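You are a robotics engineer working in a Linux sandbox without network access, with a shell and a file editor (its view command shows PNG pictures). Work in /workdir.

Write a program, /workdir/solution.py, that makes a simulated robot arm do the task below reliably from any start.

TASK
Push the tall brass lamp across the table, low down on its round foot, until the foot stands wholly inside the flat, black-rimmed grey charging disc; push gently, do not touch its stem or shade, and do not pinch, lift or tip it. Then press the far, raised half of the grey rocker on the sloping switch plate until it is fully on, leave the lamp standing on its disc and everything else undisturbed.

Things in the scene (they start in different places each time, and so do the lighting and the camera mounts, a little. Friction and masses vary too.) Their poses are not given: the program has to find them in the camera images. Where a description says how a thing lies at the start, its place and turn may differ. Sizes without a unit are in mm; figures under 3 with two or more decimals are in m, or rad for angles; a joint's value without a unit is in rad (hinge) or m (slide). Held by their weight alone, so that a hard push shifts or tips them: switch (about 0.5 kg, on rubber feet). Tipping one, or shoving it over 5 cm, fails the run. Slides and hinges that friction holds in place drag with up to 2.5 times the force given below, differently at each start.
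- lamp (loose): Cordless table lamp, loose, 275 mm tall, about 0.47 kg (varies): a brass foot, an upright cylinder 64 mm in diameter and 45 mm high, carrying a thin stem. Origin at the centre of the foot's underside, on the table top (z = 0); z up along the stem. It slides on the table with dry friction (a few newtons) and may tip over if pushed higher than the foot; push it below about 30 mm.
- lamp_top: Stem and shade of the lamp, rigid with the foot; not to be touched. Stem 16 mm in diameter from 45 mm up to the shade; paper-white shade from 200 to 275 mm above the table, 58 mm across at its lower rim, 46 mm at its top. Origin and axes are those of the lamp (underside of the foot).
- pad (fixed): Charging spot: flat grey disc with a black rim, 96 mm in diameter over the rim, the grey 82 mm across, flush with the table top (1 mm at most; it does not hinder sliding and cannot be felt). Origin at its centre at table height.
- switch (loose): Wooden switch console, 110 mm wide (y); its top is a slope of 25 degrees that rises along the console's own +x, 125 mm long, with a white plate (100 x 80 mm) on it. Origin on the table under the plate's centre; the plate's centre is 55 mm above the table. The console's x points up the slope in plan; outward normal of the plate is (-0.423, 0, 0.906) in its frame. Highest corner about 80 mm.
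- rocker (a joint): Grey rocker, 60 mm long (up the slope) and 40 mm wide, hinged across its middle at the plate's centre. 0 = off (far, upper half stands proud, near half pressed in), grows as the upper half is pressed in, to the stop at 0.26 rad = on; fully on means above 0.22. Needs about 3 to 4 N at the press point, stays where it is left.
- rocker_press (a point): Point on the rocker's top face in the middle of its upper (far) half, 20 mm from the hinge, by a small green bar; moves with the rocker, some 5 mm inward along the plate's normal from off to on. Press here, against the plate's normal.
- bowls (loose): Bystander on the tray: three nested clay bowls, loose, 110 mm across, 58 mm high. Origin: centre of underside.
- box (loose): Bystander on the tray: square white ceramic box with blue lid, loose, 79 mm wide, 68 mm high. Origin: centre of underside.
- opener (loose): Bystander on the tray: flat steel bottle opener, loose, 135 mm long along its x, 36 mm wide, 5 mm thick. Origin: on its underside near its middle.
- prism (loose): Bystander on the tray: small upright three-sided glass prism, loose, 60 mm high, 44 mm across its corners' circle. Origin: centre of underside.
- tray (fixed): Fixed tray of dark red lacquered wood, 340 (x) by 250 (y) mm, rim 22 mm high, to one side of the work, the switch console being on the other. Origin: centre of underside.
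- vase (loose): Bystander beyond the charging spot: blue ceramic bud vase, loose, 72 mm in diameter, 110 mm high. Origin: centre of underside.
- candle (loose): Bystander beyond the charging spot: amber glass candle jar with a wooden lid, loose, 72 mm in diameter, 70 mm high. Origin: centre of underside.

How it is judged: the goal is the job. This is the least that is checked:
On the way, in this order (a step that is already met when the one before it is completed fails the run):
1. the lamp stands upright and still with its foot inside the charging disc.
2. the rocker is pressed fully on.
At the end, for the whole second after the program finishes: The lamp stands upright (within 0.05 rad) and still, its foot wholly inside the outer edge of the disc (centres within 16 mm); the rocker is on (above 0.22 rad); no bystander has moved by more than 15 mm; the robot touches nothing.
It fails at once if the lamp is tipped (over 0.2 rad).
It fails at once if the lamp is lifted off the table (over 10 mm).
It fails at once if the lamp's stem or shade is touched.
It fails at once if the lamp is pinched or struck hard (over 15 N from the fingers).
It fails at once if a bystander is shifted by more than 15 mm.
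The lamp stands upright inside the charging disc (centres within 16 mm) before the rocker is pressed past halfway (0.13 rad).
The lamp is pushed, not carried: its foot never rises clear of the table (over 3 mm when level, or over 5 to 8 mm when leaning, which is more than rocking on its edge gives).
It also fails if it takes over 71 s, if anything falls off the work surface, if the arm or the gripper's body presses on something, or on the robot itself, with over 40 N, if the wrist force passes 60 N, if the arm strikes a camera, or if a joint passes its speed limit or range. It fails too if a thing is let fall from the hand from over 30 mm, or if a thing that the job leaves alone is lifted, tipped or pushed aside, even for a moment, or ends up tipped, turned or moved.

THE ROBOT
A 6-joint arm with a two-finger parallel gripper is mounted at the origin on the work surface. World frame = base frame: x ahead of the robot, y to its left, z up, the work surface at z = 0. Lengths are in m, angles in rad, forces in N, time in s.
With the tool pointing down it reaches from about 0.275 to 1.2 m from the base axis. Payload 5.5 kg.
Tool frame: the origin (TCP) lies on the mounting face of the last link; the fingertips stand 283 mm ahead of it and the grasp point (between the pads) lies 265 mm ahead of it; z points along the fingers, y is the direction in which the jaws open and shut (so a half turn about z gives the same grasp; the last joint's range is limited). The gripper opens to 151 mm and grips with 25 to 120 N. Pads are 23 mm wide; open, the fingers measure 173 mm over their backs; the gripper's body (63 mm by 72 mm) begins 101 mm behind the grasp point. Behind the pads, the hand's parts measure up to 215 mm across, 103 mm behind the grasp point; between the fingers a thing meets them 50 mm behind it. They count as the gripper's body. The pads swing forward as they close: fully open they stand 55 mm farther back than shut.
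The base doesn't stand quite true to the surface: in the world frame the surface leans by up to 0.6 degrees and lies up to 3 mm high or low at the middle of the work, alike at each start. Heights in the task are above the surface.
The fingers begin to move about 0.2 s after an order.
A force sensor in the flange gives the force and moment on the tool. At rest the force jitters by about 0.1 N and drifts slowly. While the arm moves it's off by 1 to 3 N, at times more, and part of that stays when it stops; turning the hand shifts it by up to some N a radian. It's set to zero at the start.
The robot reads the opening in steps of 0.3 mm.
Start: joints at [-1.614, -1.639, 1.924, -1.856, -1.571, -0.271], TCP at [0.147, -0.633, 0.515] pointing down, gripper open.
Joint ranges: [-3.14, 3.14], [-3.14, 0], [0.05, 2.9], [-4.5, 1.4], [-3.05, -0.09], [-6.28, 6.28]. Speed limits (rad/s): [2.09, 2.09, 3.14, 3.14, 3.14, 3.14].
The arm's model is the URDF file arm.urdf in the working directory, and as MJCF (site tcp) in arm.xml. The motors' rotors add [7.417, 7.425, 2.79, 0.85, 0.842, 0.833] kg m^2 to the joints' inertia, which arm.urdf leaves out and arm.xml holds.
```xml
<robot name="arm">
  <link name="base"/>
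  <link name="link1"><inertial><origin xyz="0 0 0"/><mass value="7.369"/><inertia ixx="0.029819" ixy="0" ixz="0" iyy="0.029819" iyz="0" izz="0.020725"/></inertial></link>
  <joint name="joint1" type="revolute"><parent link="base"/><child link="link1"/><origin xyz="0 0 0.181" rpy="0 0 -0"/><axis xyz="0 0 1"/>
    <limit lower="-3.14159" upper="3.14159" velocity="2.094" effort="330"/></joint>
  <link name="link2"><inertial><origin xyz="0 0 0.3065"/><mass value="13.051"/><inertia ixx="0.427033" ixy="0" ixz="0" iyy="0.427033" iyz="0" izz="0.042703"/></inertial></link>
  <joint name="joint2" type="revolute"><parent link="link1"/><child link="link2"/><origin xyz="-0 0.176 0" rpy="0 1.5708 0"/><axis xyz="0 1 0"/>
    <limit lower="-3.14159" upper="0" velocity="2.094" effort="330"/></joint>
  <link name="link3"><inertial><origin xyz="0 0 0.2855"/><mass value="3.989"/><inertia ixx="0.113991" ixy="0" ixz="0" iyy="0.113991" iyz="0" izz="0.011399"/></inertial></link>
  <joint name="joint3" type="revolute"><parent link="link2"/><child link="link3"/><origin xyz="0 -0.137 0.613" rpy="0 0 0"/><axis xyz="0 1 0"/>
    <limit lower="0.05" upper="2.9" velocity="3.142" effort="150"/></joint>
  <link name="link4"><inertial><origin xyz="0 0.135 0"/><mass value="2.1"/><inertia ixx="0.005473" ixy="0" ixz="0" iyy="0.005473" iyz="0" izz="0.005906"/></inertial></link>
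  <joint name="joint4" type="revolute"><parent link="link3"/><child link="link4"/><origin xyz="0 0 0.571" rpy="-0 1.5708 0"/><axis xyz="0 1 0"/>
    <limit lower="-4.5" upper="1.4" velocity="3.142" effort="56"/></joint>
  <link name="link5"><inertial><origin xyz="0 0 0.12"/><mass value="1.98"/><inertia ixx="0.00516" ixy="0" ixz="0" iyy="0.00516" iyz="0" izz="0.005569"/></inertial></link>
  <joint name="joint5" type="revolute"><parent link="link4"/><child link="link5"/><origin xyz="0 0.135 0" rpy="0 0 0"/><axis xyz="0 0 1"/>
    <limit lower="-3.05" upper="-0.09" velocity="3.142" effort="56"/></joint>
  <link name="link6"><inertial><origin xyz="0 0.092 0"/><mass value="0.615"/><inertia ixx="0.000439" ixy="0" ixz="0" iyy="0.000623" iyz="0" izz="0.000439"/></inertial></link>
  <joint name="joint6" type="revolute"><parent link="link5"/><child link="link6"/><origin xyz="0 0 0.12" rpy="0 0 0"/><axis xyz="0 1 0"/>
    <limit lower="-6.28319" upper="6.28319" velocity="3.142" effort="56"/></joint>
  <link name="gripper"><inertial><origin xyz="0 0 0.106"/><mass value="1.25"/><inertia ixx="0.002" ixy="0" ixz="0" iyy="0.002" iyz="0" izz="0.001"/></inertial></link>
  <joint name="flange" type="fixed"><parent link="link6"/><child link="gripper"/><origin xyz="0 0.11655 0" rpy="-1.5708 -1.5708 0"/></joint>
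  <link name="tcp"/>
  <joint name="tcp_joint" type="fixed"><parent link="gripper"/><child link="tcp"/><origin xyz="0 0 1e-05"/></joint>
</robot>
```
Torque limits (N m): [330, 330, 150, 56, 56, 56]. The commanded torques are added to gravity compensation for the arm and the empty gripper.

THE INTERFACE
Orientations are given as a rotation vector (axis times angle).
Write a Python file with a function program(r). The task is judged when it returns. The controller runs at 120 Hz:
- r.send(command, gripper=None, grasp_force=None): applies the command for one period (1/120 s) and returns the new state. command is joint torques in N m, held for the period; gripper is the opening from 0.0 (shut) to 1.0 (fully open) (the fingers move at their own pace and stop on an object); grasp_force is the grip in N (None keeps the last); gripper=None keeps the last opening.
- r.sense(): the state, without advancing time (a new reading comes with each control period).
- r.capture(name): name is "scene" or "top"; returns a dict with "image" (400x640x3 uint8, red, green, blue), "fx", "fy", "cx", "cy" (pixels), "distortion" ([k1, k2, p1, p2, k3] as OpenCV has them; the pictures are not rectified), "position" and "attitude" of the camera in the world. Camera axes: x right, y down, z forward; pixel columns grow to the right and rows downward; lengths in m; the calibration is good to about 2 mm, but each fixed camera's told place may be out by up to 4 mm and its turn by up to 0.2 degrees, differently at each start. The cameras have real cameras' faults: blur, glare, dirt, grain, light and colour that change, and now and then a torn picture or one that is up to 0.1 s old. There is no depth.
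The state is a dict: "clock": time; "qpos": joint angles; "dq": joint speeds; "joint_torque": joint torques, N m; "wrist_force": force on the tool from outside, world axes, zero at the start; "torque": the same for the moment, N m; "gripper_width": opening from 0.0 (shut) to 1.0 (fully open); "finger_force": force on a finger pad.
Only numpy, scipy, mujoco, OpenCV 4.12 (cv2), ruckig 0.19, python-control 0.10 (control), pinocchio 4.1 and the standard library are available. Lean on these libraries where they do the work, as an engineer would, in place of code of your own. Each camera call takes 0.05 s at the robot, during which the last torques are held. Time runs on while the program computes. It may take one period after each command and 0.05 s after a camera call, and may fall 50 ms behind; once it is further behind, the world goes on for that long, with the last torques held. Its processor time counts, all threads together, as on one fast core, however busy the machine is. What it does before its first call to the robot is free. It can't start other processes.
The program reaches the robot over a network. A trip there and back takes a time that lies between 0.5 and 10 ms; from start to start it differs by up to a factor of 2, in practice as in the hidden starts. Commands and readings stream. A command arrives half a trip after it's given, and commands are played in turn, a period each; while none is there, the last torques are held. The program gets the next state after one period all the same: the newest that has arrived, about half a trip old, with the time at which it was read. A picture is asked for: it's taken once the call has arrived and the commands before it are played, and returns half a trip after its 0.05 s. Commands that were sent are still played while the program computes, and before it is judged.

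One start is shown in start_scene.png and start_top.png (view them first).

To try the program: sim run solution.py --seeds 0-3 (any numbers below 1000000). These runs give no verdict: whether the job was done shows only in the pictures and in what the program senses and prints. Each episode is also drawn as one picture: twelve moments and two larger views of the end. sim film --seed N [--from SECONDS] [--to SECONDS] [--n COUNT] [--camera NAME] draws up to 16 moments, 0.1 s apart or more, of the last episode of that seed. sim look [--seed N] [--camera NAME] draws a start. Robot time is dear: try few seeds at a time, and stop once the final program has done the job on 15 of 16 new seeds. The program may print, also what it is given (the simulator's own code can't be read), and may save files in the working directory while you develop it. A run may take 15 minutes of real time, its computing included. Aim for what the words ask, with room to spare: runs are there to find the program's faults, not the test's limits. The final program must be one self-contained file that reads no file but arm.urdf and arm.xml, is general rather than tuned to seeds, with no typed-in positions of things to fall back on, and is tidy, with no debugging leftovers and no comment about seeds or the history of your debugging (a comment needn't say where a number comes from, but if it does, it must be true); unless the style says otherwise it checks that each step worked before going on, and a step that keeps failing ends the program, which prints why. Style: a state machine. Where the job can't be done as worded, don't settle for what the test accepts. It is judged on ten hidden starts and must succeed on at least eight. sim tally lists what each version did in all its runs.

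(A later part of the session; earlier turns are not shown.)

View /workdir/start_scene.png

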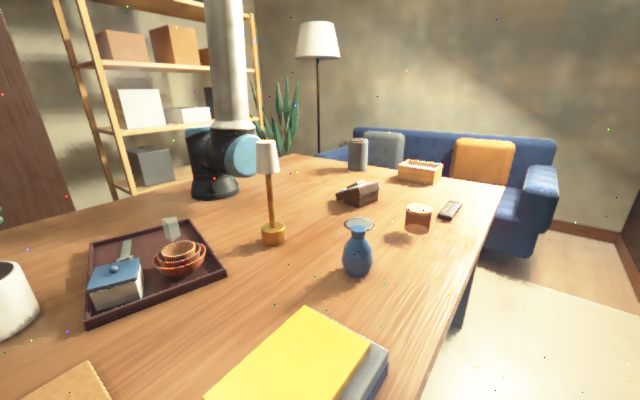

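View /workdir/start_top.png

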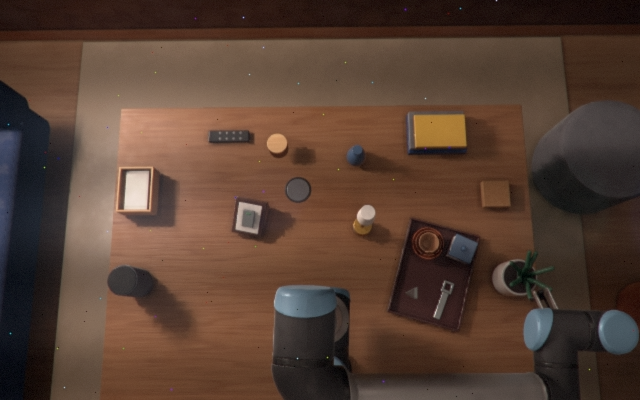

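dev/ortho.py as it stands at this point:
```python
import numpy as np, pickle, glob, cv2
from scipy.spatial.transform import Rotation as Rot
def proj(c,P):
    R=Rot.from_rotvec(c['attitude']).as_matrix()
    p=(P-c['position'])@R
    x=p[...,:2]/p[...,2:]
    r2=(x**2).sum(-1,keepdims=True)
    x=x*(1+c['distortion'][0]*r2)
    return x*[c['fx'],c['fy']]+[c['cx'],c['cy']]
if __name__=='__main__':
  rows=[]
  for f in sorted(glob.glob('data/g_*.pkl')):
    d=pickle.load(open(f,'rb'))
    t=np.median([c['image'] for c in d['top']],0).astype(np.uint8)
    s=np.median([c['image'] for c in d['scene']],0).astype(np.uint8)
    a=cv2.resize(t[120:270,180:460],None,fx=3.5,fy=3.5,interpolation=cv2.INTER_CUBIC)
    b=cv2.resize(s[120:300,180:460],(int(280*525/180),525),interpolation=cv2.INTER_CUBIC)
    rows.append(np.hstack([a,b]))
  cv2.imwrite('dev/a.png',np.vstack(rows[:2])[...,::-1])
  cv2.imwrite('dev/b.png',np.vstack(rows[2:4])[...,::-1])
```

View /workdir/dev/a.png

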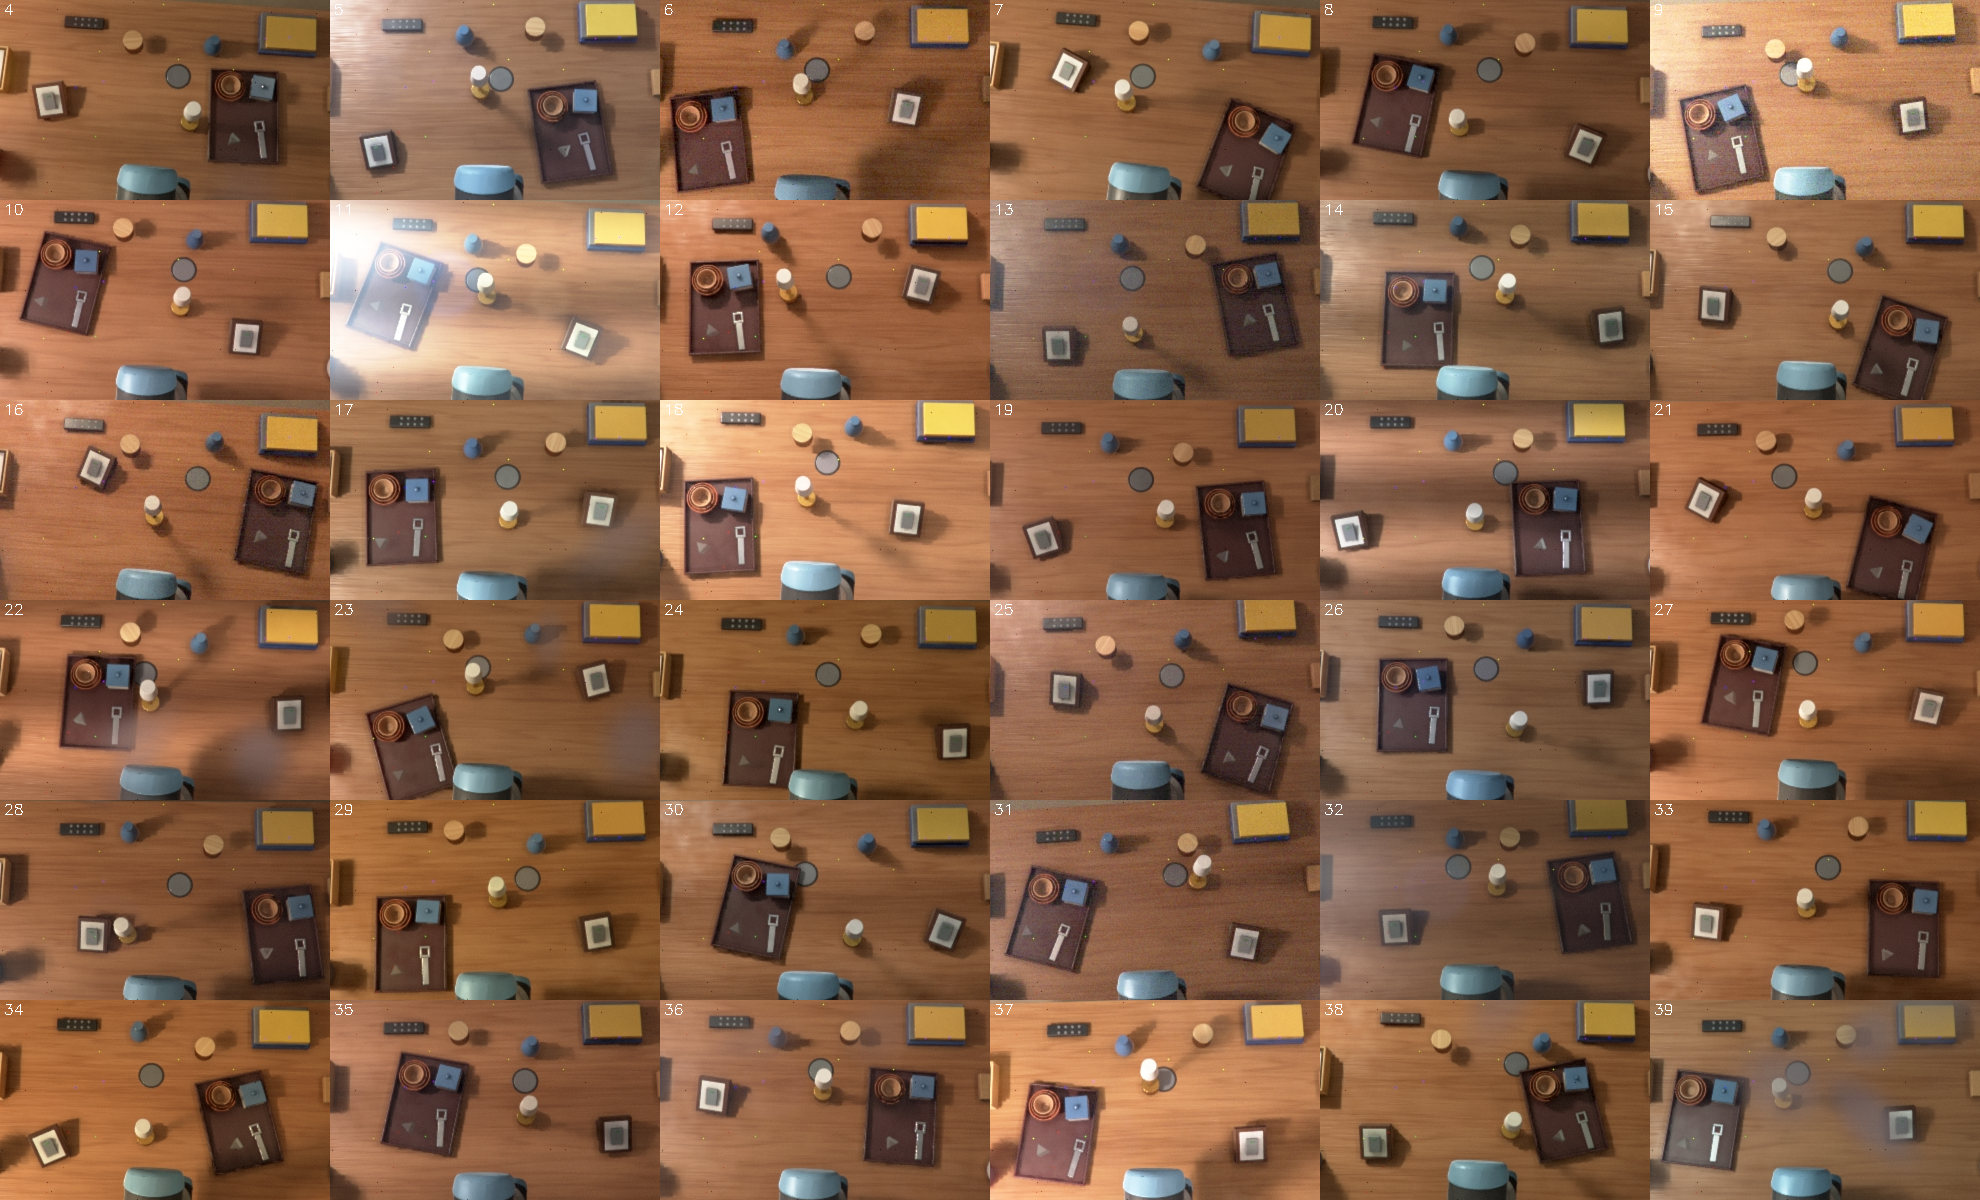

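```bash
cd /workdir; python - <<'E'
import cv2,numpy as np
S={12:(290,195),22:(305,200),28:(295,225),30:(325,205),38:(355,205),20:(330,205),11:(315,195),37:(325,190),31:(350,185),4:(350,205),36:(320,190),9:(310,190)}
ims=[]
for s,(u,v) in S.items():
    i=cv2.resize(cv2.imread(f'looks/top_{s}.png')[v-55:v+55,u-60:u+60],None,fx=4,fy=4,interpolation=cv2.INTER_CUBIC)
    cv2.putText(i,str(s),(3,14),0,.5,(255,255,255)); ims.append(i)
cv2.imwrite('dev/a.png',np.vstack([np.hstack(ims[i*4:i*4+4]) for i in range(3)]))
E
```

View /workdir/dev/a.png

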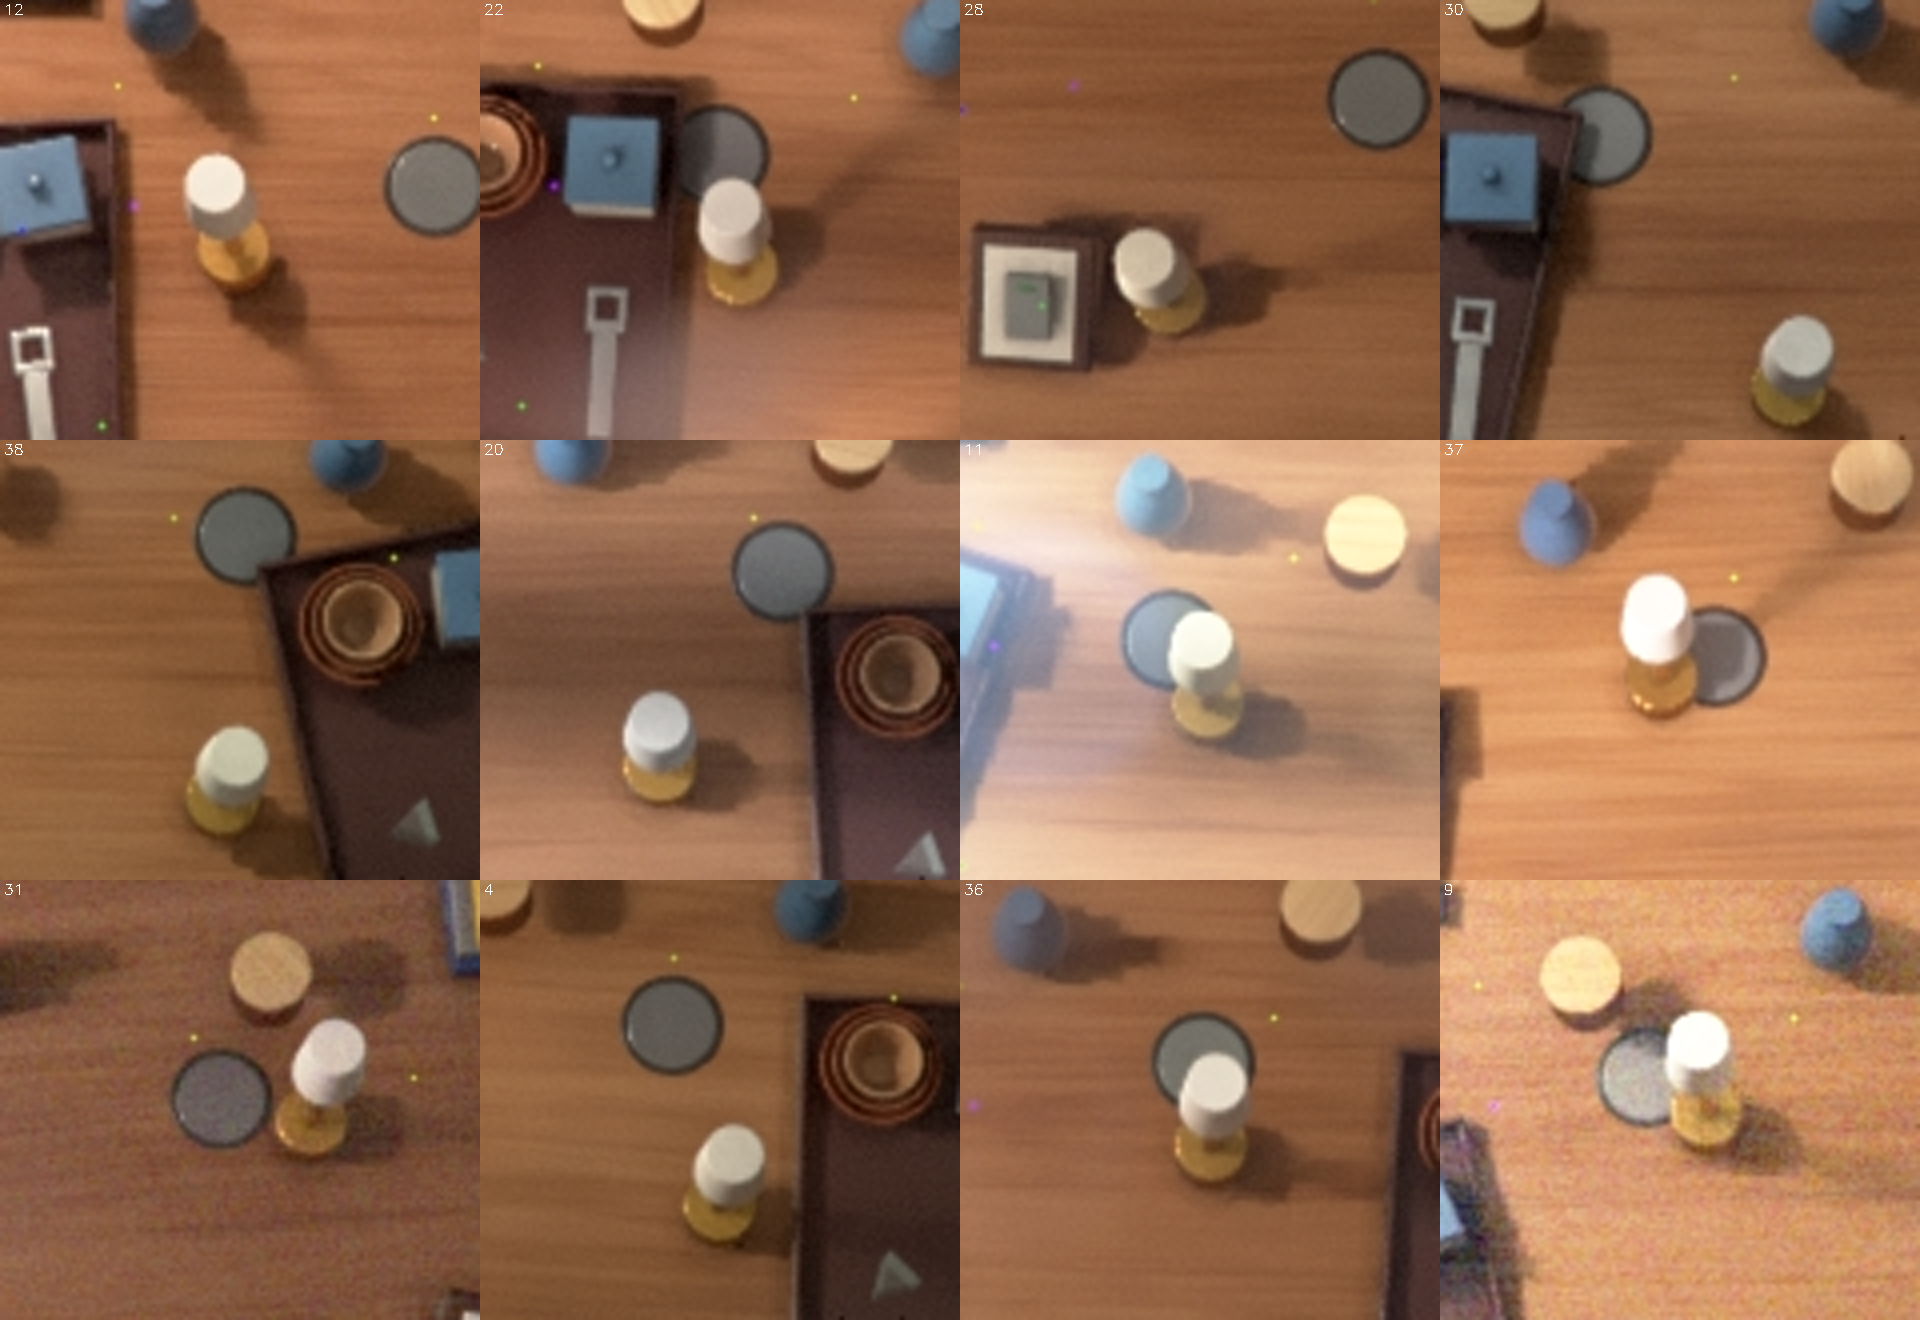

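```bash
cd /workdir; cat > dev/exp1.py <<'E'
import numpy as np, mujoco, pickle, ruckig
from scipy.spatial.transform import Rotation as Rot
DT=1/120
m=mujoco.MjModel.from_xml_path('arm.xml'); m.opt.gravity[:]=0; d=mujoco.MjData(m)
def fk(q):
    d.qpos[:]=q; mujoco.mj_kinematics(m,d); R=d.site_xmat[0].reshape(3,3).copy()
    return d.site_xpos[0]+R[:,2]*.283,R
def ik(p,R,q):
    q=q.copy(); J=np.zeros((6,6))
    for i in range(60):
        p0,R0=fk(q); e=np.r_[p-p0,Rot.from_matrix(R@R0.T).as_rotvec()]
        if np.abs(e).max()<1e-7: break
        mujoco.mj_comPos(m,d); mujoco.mj_jac(m,d,J[:3],J[3:],p0,m.site_bodyid[0])
        s=np.linalg.solve(J,e); q+=s*min(1,.3/np.abs(s).max())
    return q
def ori(yaw,tilt): return Rot.from_euler('ZY',[yaw,np.pi-tilt]).as_matrix()
def program(r):
    s=r.sense(); S=dict(s=s,q=np.array(s['qpos']),dq=np.zeros(6),I=np.zeros(6)); log=[]; caps=[]
    M=np.zeros((6,6))
    def step(q,g=None):
        s=S['s']; dq=(q-S['q'])/DT; ddq=(dq-S['dq'])/DT
        e=S['q']-s['qpos']; ed=S['dq']-s['dq']
        d.qpos[:]=q; d.qvel[:]=dq; mujoco.mj_forward(m,d)
        S['I']+=e*DT
        a=np.clip(ddq,-10,10)+400*e+34*ed+2000*S['I']; t=np.zeros(6); mujoco.mj_mulM(m,d,t,a); t+=d.qfrc_bias
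        log.append(np.r_[s['clock'],S['q'],S['dq'],s['qpos'],s['dq'],t,s['wrist_force'],s['gripper_width'],s['joint_torque'],s['torque']])
        S['q']=q; S['dq']=dq; S['s']=r.send(t,gripper=g)
    def hold(T,g=None):
        for i in range(int(T/DT)): step(S['q'],g)
    def mj(q1,T):
        q0=S['q']
        for u in np.linspace(0,1,int(T/DT)): step(q0+(q1-q0)*(10*u**3-15*u**4+6*u**5))
    def ml(p1,T):
        p0,R=fk(S['q'])
        for u in np.linspace(0,1,int(T/DT)): step(ik(p0+(p1-p0)*(10*u**3-15*u**4+6*u**5),R,S['q']))
    def cap(n):
        for i in range(3):
            c=r.capture(n); c['q']=S['s']['qpos']; c['w']=S['s']['gripper_width']; caps.append(c); hold(.03)
    p,R=fk(S['q']); print(p,R)
    hold(.1,g=.2); ml(np.r_[p[:2],.36],1.2)
    y=2.45
    q=S['q'].copy(); q[0]=-.7
    qa=ik(np.array([.76,-.42,.36]),ori(y-np.pi,0),q); print(qa)
    mj(qa,2.5); ml(np.array([.76,-.42,.2]),1.2); hold(.3); cap('scene')
    mj(ik(np.array([.76,-.42,.2]),ori(y-np.pi/2,0),S['q']),1.5); hold(.3); cap('scene')
    hold(1.,g=0); cap('scene'); hold(.1,g=.2)
    ml(np.array([.76,-.42,.36]),1.)
    mj(ik(np.array([.40,-.05,.36]),ori(0,.35),S['q']),2.5); print(S['q'])
    ml(np.array([.40,-.05,.025]),2); hold(.4); cap('top'); cap('scene')
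    f0=np.mean([l[31:34] for l in log[-10:]],0); p,R=fk(S['q'])
    for i in range(400):
        p=p-[0,0,.01*DT*min(1,i/20)]; step(ik(p,R,S['q']))
        if S['s']['wrist_force'][2]-f0[2]>5: break
    print('touch',fk(S['s']['qpos'])[0],p,S['s']['wrist_force'],f0)
    hold(.2); ml(p+[0,0,.01],.5); ml(p+[.0,.06,.01],3); hold(.5)
    import time
    t=time.process_time()
    while time.process_time()-t<1: pass
    hold(.5)
    pickle.dump((np.array(log),caps),open('/workdir/dev/exp1.pkl','wb'))
E
python - <<'E'
import sys; sys.path.insert(0,'dev')
from ortho import *
from exp1 import *
def back(c,uv,z):
    R=Rot.from_rotvec(c['attitude']).as_matrix(); v=R@[(uv[0]-c['cx'])/c['fx'],(uv[1]-c['cy'])/c['fy'],1]
    return c['position']+v*(z-c['position'][2])/v[2]
for f,uv in zip(sorted(glob.glob('data/g*')),[(575,337),(436,300),(510,395),(446,388)]):
    c=pickle.load(open(f,'rb'))['top'][0]; print(c['position'],back(c,(180+uv[0]/3.5,120+uv[1]/3.5),.045))
q=np.array([-1.614, -1.639, 1.924, -1.856, -1.571, -0.271]); print(fk(q))
q[0]=-.7; qa=ik(np.array([.76,-.42,.36]),ori(2.45-np.pi,0),q); print(qa); qb=ik(np.array([.76,-.42,.2]),ori(2.45-np.pi/2,0),qa);print(qb)
for z in (.36,.02): print(ik(np.array([.40,-.05,z]),ori(0,.35),qb))
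E
```

```text
[0.16198126 0.03072524 1.8068269 ] [ 0.51861406 -0.07058162  0.045     ]
[0.15233175 0.01279939 1.80375044] [0.55768804 0.08172407 0.045     ]
[0.17523135 0.01380901 1.80835122] [0.44010904 0.01669286 0.045     ]
[0.1675593  0.00287858 1.78127906] [0.46818296 0.05748977 0.045     ]
(array([ 0.14670655, -0.63319788,  0.23249561]), array([[ 2.25834902e-01, -9.74165566e-01, -2.15540859e-04],
       [-9.74165581e-01, -2.25834864e-01, -1.88176435e-04],
       [ 1.34638363e-04,  2.52469293e-04, -9.99999959e-01]]))
[-0.70661097 -1.30694498  1.33010481 -1.59396355 -1.5708     -3.1566073 ]
[-0.70661149 -1.26525851  1.56032147 -1.86587031 -1.57079627 -4.72740414]
[-0.89542815 -2.44171618  2.2070114  -1.56046968 -1.29987269 -4.006309  ]
[-0.89542822 -2.33639045  2.79800133 -2.25678532 -1.29987267 -4.00630907]
```

```bash
cd /workdir; python - <<'E'
s=open('dev/exp1.py').read()
s=s.replace("Rot.from_euler('ZY',[yaw,np.pi-tilt])","Rot.from_euler('ZYX',[yaw,-tilt,np.pi])").replace(".40,-.05",".38,-.05").replace("ori(0,.35)","ori(0,.3)")
open('dev/exp1.py','w').write(s)
import sys; sys.path.insert(0,'dev')
from exp1 import *
q=np.array([-1.614, -1.639, 1.924, -1.856, -1.571, -0.271])
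q[0]=-.7; qa=ik(np.array([.76,-.42,.36]),ori(2.45-np.pi,0),q); print(qa); qb=ik(np.array([.76,-.42,.2]),ori(2.45-np.pi/2,0),qa);print(qb)
for z in (.36,.02): print(ik(np.array([.38,-.05,z]),ori(0,.3),qb))
E
sim run dev/exp1.py --seeds 1
```

```text
[-0.70661198 -1.30694517  1.33010499 -1.59396343 -1.57079265 -0.01501565]
[-0.70661147 -1.26525758  1.56031862 -1.86586104 -1.57079638 -1.58581147]
[-0.89955576 -2.44101824  2.18812328 -1.50797744 -1.33726998 -0.87719178]
[-0.89955579 -2.36694078  2.78291449 -2.1768461  -1.33726997 -0.87719181]
seed 1: ran (24.13 s, 0.23 s of it while the program computed)
  peaks (forces smoothed over 0.04 s; joint_speed as a share of its limit): {'wrist_N': 4.58, 'joint_speed': 0.63}
  printed:
    [ 0.14681613 -0.6325867   0.23130259] [[ 2.25835661e-01 -9.74165412e-01  6.69002614e-05]
     [-9.74164138e-01 -2.25835254e-01  1.63406602e-03]
     [-1.57674216e-03 -4.34202216e-04 -9.99998663e-01]]
    [-0.70661198 -1.30694517  1.33010498 -1.59396343 -1.57079265 -0.01501565]
    [-0.89955576 -2.44101824  2.18812328 -1.50797744 -1.33726998 -0.87719178]
    touch [ 3.80129340e-01 -5.01237140e-02 -2.73004001e-04] [ 0.38       -0.05       -0.00045833] [-2.23006394 10.31700161  8.0931354 ] [0.29255965 7.78537526 1.73818937]
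seed 1 drawn, picture: /workdir/pics/film_5_1.png
1 run
```

```bash
cd /workdir; python -c "import matplotlib" ; cat > dev/plot.py <<'E'
import numpy as np, cv2
def plot(panels,t,fn,W=1800,H=200):
    out=[]
    C=[(0,0,220),(0,150,0),(220,0,0),(0,160,200),(200,0,200),(120,120,0)]
    for name,Y in panels:
        Y=np.asarray(Y).reshape(len(t),-1); im=np.full((H,W,3),255,np.uint8); lo,hi=Y.min(),Y.max()+1e-12
        X=(t-t[0])/(t[-1]-t[0])*(W-1)
        for k in np.arange(np.ceil(t[0]),t[-1]):
            x=int((k-t[0])/(t[-1]-t[0])*(W-1)); cv2.line(im,(x,0),(x,H),(225,225,225)); cv2.putText(im,'%d'%k,(x,H-3),0,.35,(90,90,90))
        y0=int((hi)/(hi-lo)*(H-11)+5); cv2.line(im,(0,y0),(W,y0),(200,200,200))
        for j in range(Y.shape[1]): cv2.polylines(im,[np.c_[X,(hi-Y[:,j])/(hi-lo)*(H-11)+5].astype(np.int32)],False,C[j%6])
        cv2.putText(im,'%s [%.4g, %.4g]'%(name,lo,hi),(5,14),0,.5,(0,0,0)); im[-1]=0; out.append(im)
    cv2.imwrite(fn,np.vstack(out))
E
python - <<'E'
import sys; sys.path.insert(0,'dev')
from exp1 import *; from plot import *; from ortho import proj
L,caps=pickle.load(open('dev/exp1.pkl','rb'))
t=L[:,0]; P=np.array([fk(q)[0] for q in L[:,1:7]]); Q=np.array([fk(q)[0] for q in L[:,13:19]])
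plot([('err mm',(Q-P)*1e3),('dqref',L[:,7:13]),('tau',L[:,25:28]),('tauw',L[:,28:31]),('F',L[:,31:34]),('w',L[:,34]),('dt',np.minimum(np.diff(t,prepend=0),.1))],t,'dev/a.png')
ims=[]
for i in range(5):
    c=caps[3*i]; im=np.median([k['image'] for k in caps[3*i:3*i+3]],0).astype(np.uint8); p,R=fk(c['q']); print(c['w'])
    uv=proj(c,p-R[:,2]*.15); u,v=int(uv[0]),max(int(uv[1]),0)
    cv2.imwrite(f'dev/c{i}.png',im[...,::-1])
    pad=cv2.copyMakeBorder(im,200,200,200,200,0)
    h=200 if i<3 else 100
    cr=cv2.resize(pad[v+200-h:v+200+h,u+200-h//2:u+200+h//2],(450,900),interpolation=cv2.INTER_CUBIC)
    for s_ in (0,.05,.1,.15,.2,.25,.283):
        w=(proj(c,p-R[:,2]*s_)-[u-h//2,v-h]+.5)*450/h; cv2.circle(cr,(int(w[0]),int(w[1])),2,(255,0,0),-1)
    ims.append(cr)
cv2.imwrite('dev/b.png',np.hstack(ims)[...,::-1])
E
```

View /workdir/dev/a.png

View /workdir/dev/b.png

```text
0.19961538461538464
0.19961538461538464
0.0
0.19961538461538464
0.19961538461538464
```

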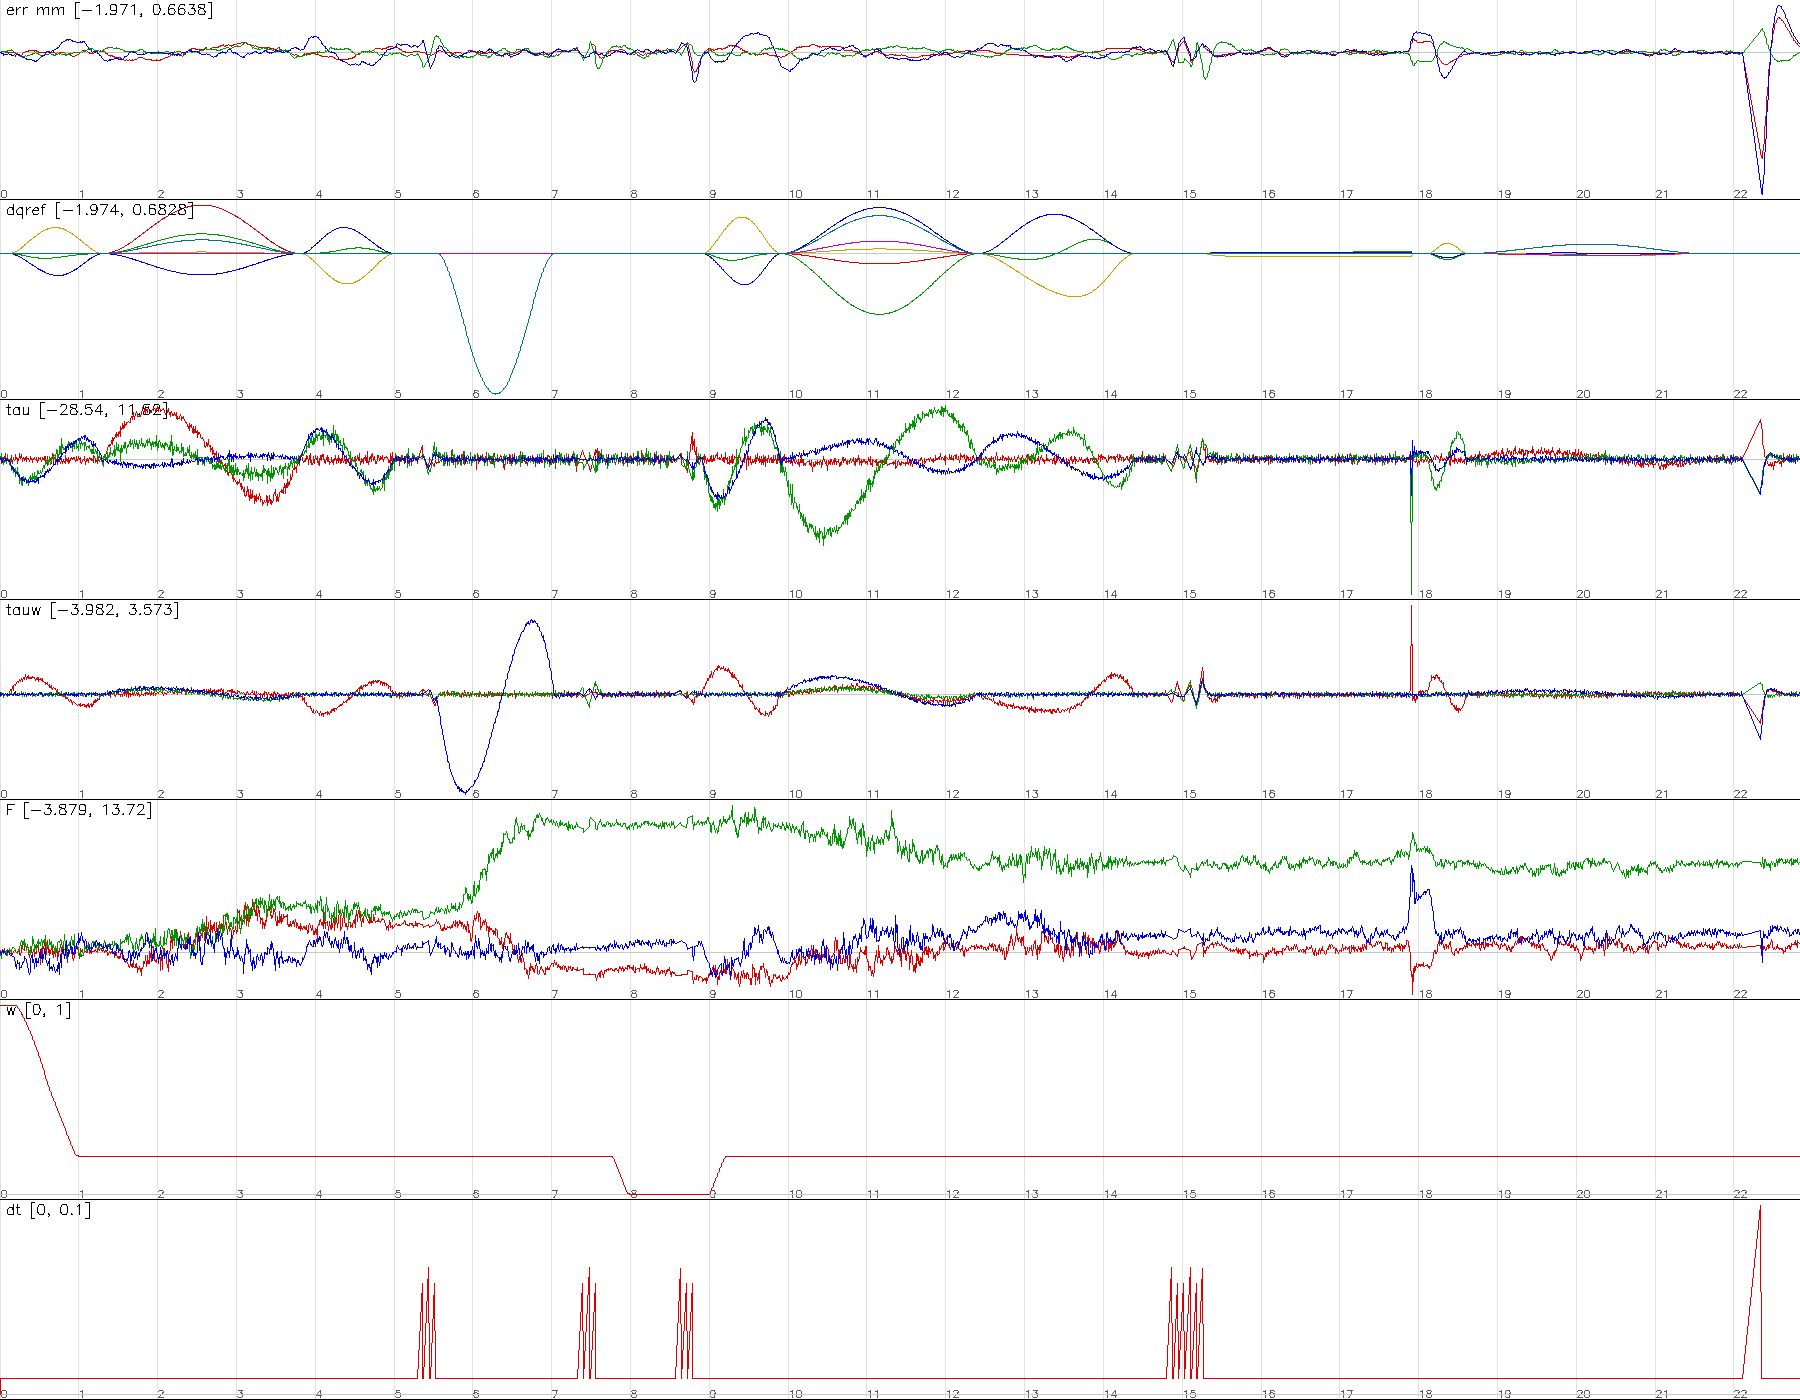

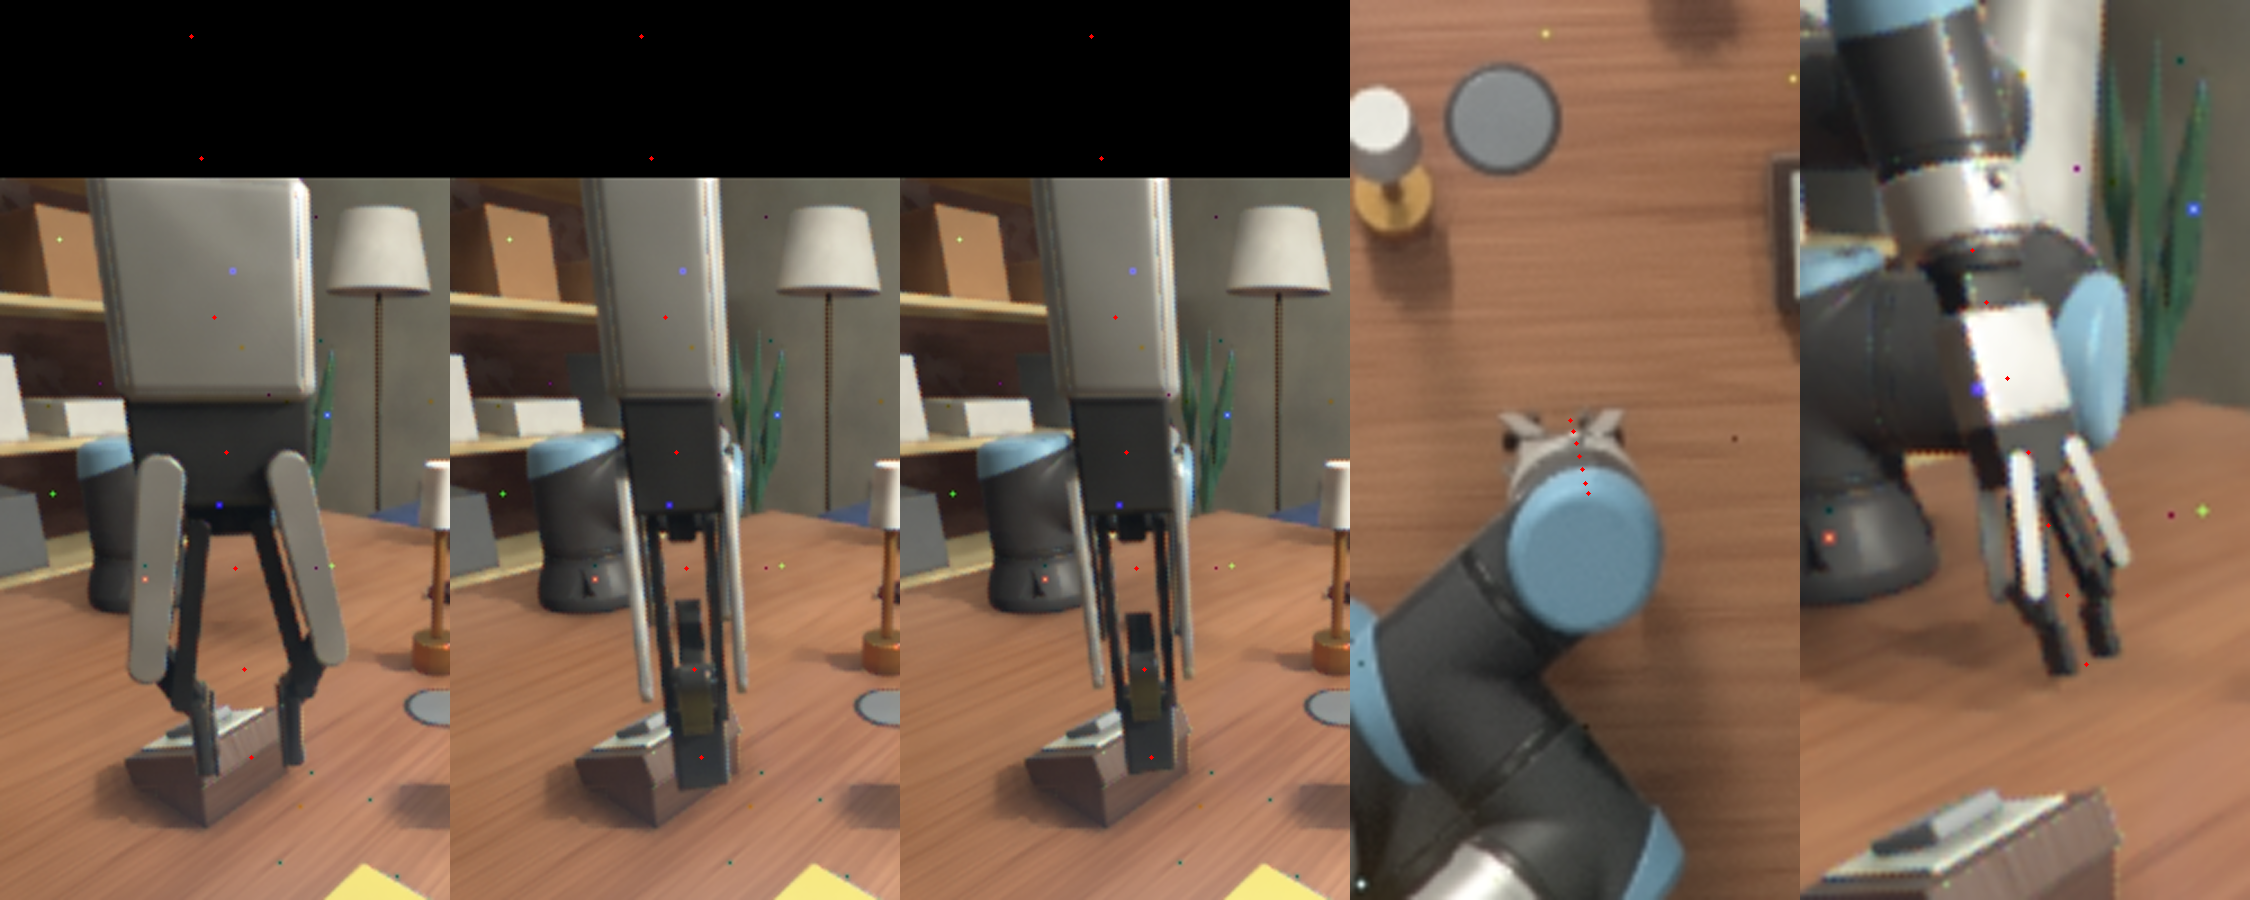

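```bash
cd /workdir; cat > dev/dataset.py <<'E'
import sys; sys.path.insert(0,'dev')
from ortho import *
from scipy.optimize import least_squares
import re
def back(c,uv,z):
    R=Rot.from_rotvec(c['attitude']).as_matrix(); v=R@[(uv[0]-c['cx'])/c['fx'],(uv[1]-c['cy'])/c['fy'],1]
    return c['position']+v*(z-c['position'][2])/v[2]
G=[pickle.load(open(f,'rb'))['top'] for f in sorted(glob.glob('data/g*'))]
G=[dict(g[0],image=np.median([k['image'] for k in g],0).astype(np.uint8)) for g in G]
ref=G[0]
marks=[((228,142),.02,26),((432,128),.04,36),((492,184),.04,20),((140,199),.06,26),((136,290),.13,22),((320,292),.26,30),((513,265),.1,24),((545,308),.7,22),((620,303),.7,18)]
def g(im):
    x=cv2.GaussianBlur(np.log(im.astype(np.float32)+10),(0,0),1.2); return x-cv2.GaussianBlur(x,(0,0),6)
def register(im):
    a,b=g(ref['image']),g(im); P=[];U=[]
    for (u,v),z,h in marks:
        T=a[v-h:v+h+1,u-h:u+h+1]; r=cv2.matchTemplate(b,T,cv2.TM_CCOEFF_NORMED)
        m=np.zeros(r.shape,np.uint8); m[max(v-h-35,0):v-h+35,max(u-h-35,0):u-h+35]=1
        _,s,_,l=cv2.minMaxLoc(r,m)
        if s>.35: P.append(back(ref,(u,v),z)); U.append((l[0]+h,l[1]+h))
    P=np.array(P);U=np.array(U); p0=np.array([.165,.012,1.8])
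    cam=lambda x:dict(ref,image=im,position=p0+x[:3],attitude=ref['attitude']+x[3:])
    x=least_squares(lambda x:np.r_[(proj(cam(x),P)-U).ravel(),x[:3]/.012],np.zeros(6),loss='soft_l1').x
    return cam(x)
D={'g%d'%i:c for i,c in enumerate(G)}
for c in G: e=register(c['image']); print(e['position']-c['position'],e['attitude']-c['attitude'])
for f in sorted(glob.glob('looks/top_*.png'),key=lambda f:int(re.findall(r'\d+',f)[0])):
    D[re.findall(r'\d+',f)[0]]=register(cv2.imread(f)[...,::-1].copy())
pickle.dump(D,open('dev/set.pkl','wb'))
E
python dev/dataset.py
python - <<'E'
import pickle,numpy as np,cv2
D=pickle.load(open('/workdir/dev/set.pkl','rb'))
rows=[]
for k in ['g0','11','9','39','32','22']:
    x=np.log(cv2.GaussianBlur(D[k]['image'][110:310,170:480].astype(np.float32),(0,0),.8)+8); R,G,B=x.transpose(2,0,1)
    ch=[(x.mean(2),200),(R-B,200),(G-.6*R-.4*B,700)]
    rows.append(np.hstack([D[k]['image'][110:310,170:480,::-1]]+[cv2.cvtColor(np.clip(128+(c-np.median(c))*s*.6,0,255).astype(np.uint8),8) for c,s in ch]))
cv2.imwrite('/workdir/dev/a.png',cv2.resize(np.vstack(rows),None,fx=1.5,fy=1.5))
E
```

View /workdir/dev/a.png

```text
[-0.00034279 -0.00423798 -0.00251829] [ 0.00137661 -0.00114784  0.00219229]
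[-0.00823074 -0.00414217 -0.00608991] [ 0.00013372 -0.00845971 -0.01530919]
[-0.00493396 -0.00417572 -0.0046505 ] [ 0.00462661 -0.00649615 -0.00257175]
[-0.00537598  0.00511292 -0.00277297] [-0.00270302 -0.00533196 -0.00998828]
```

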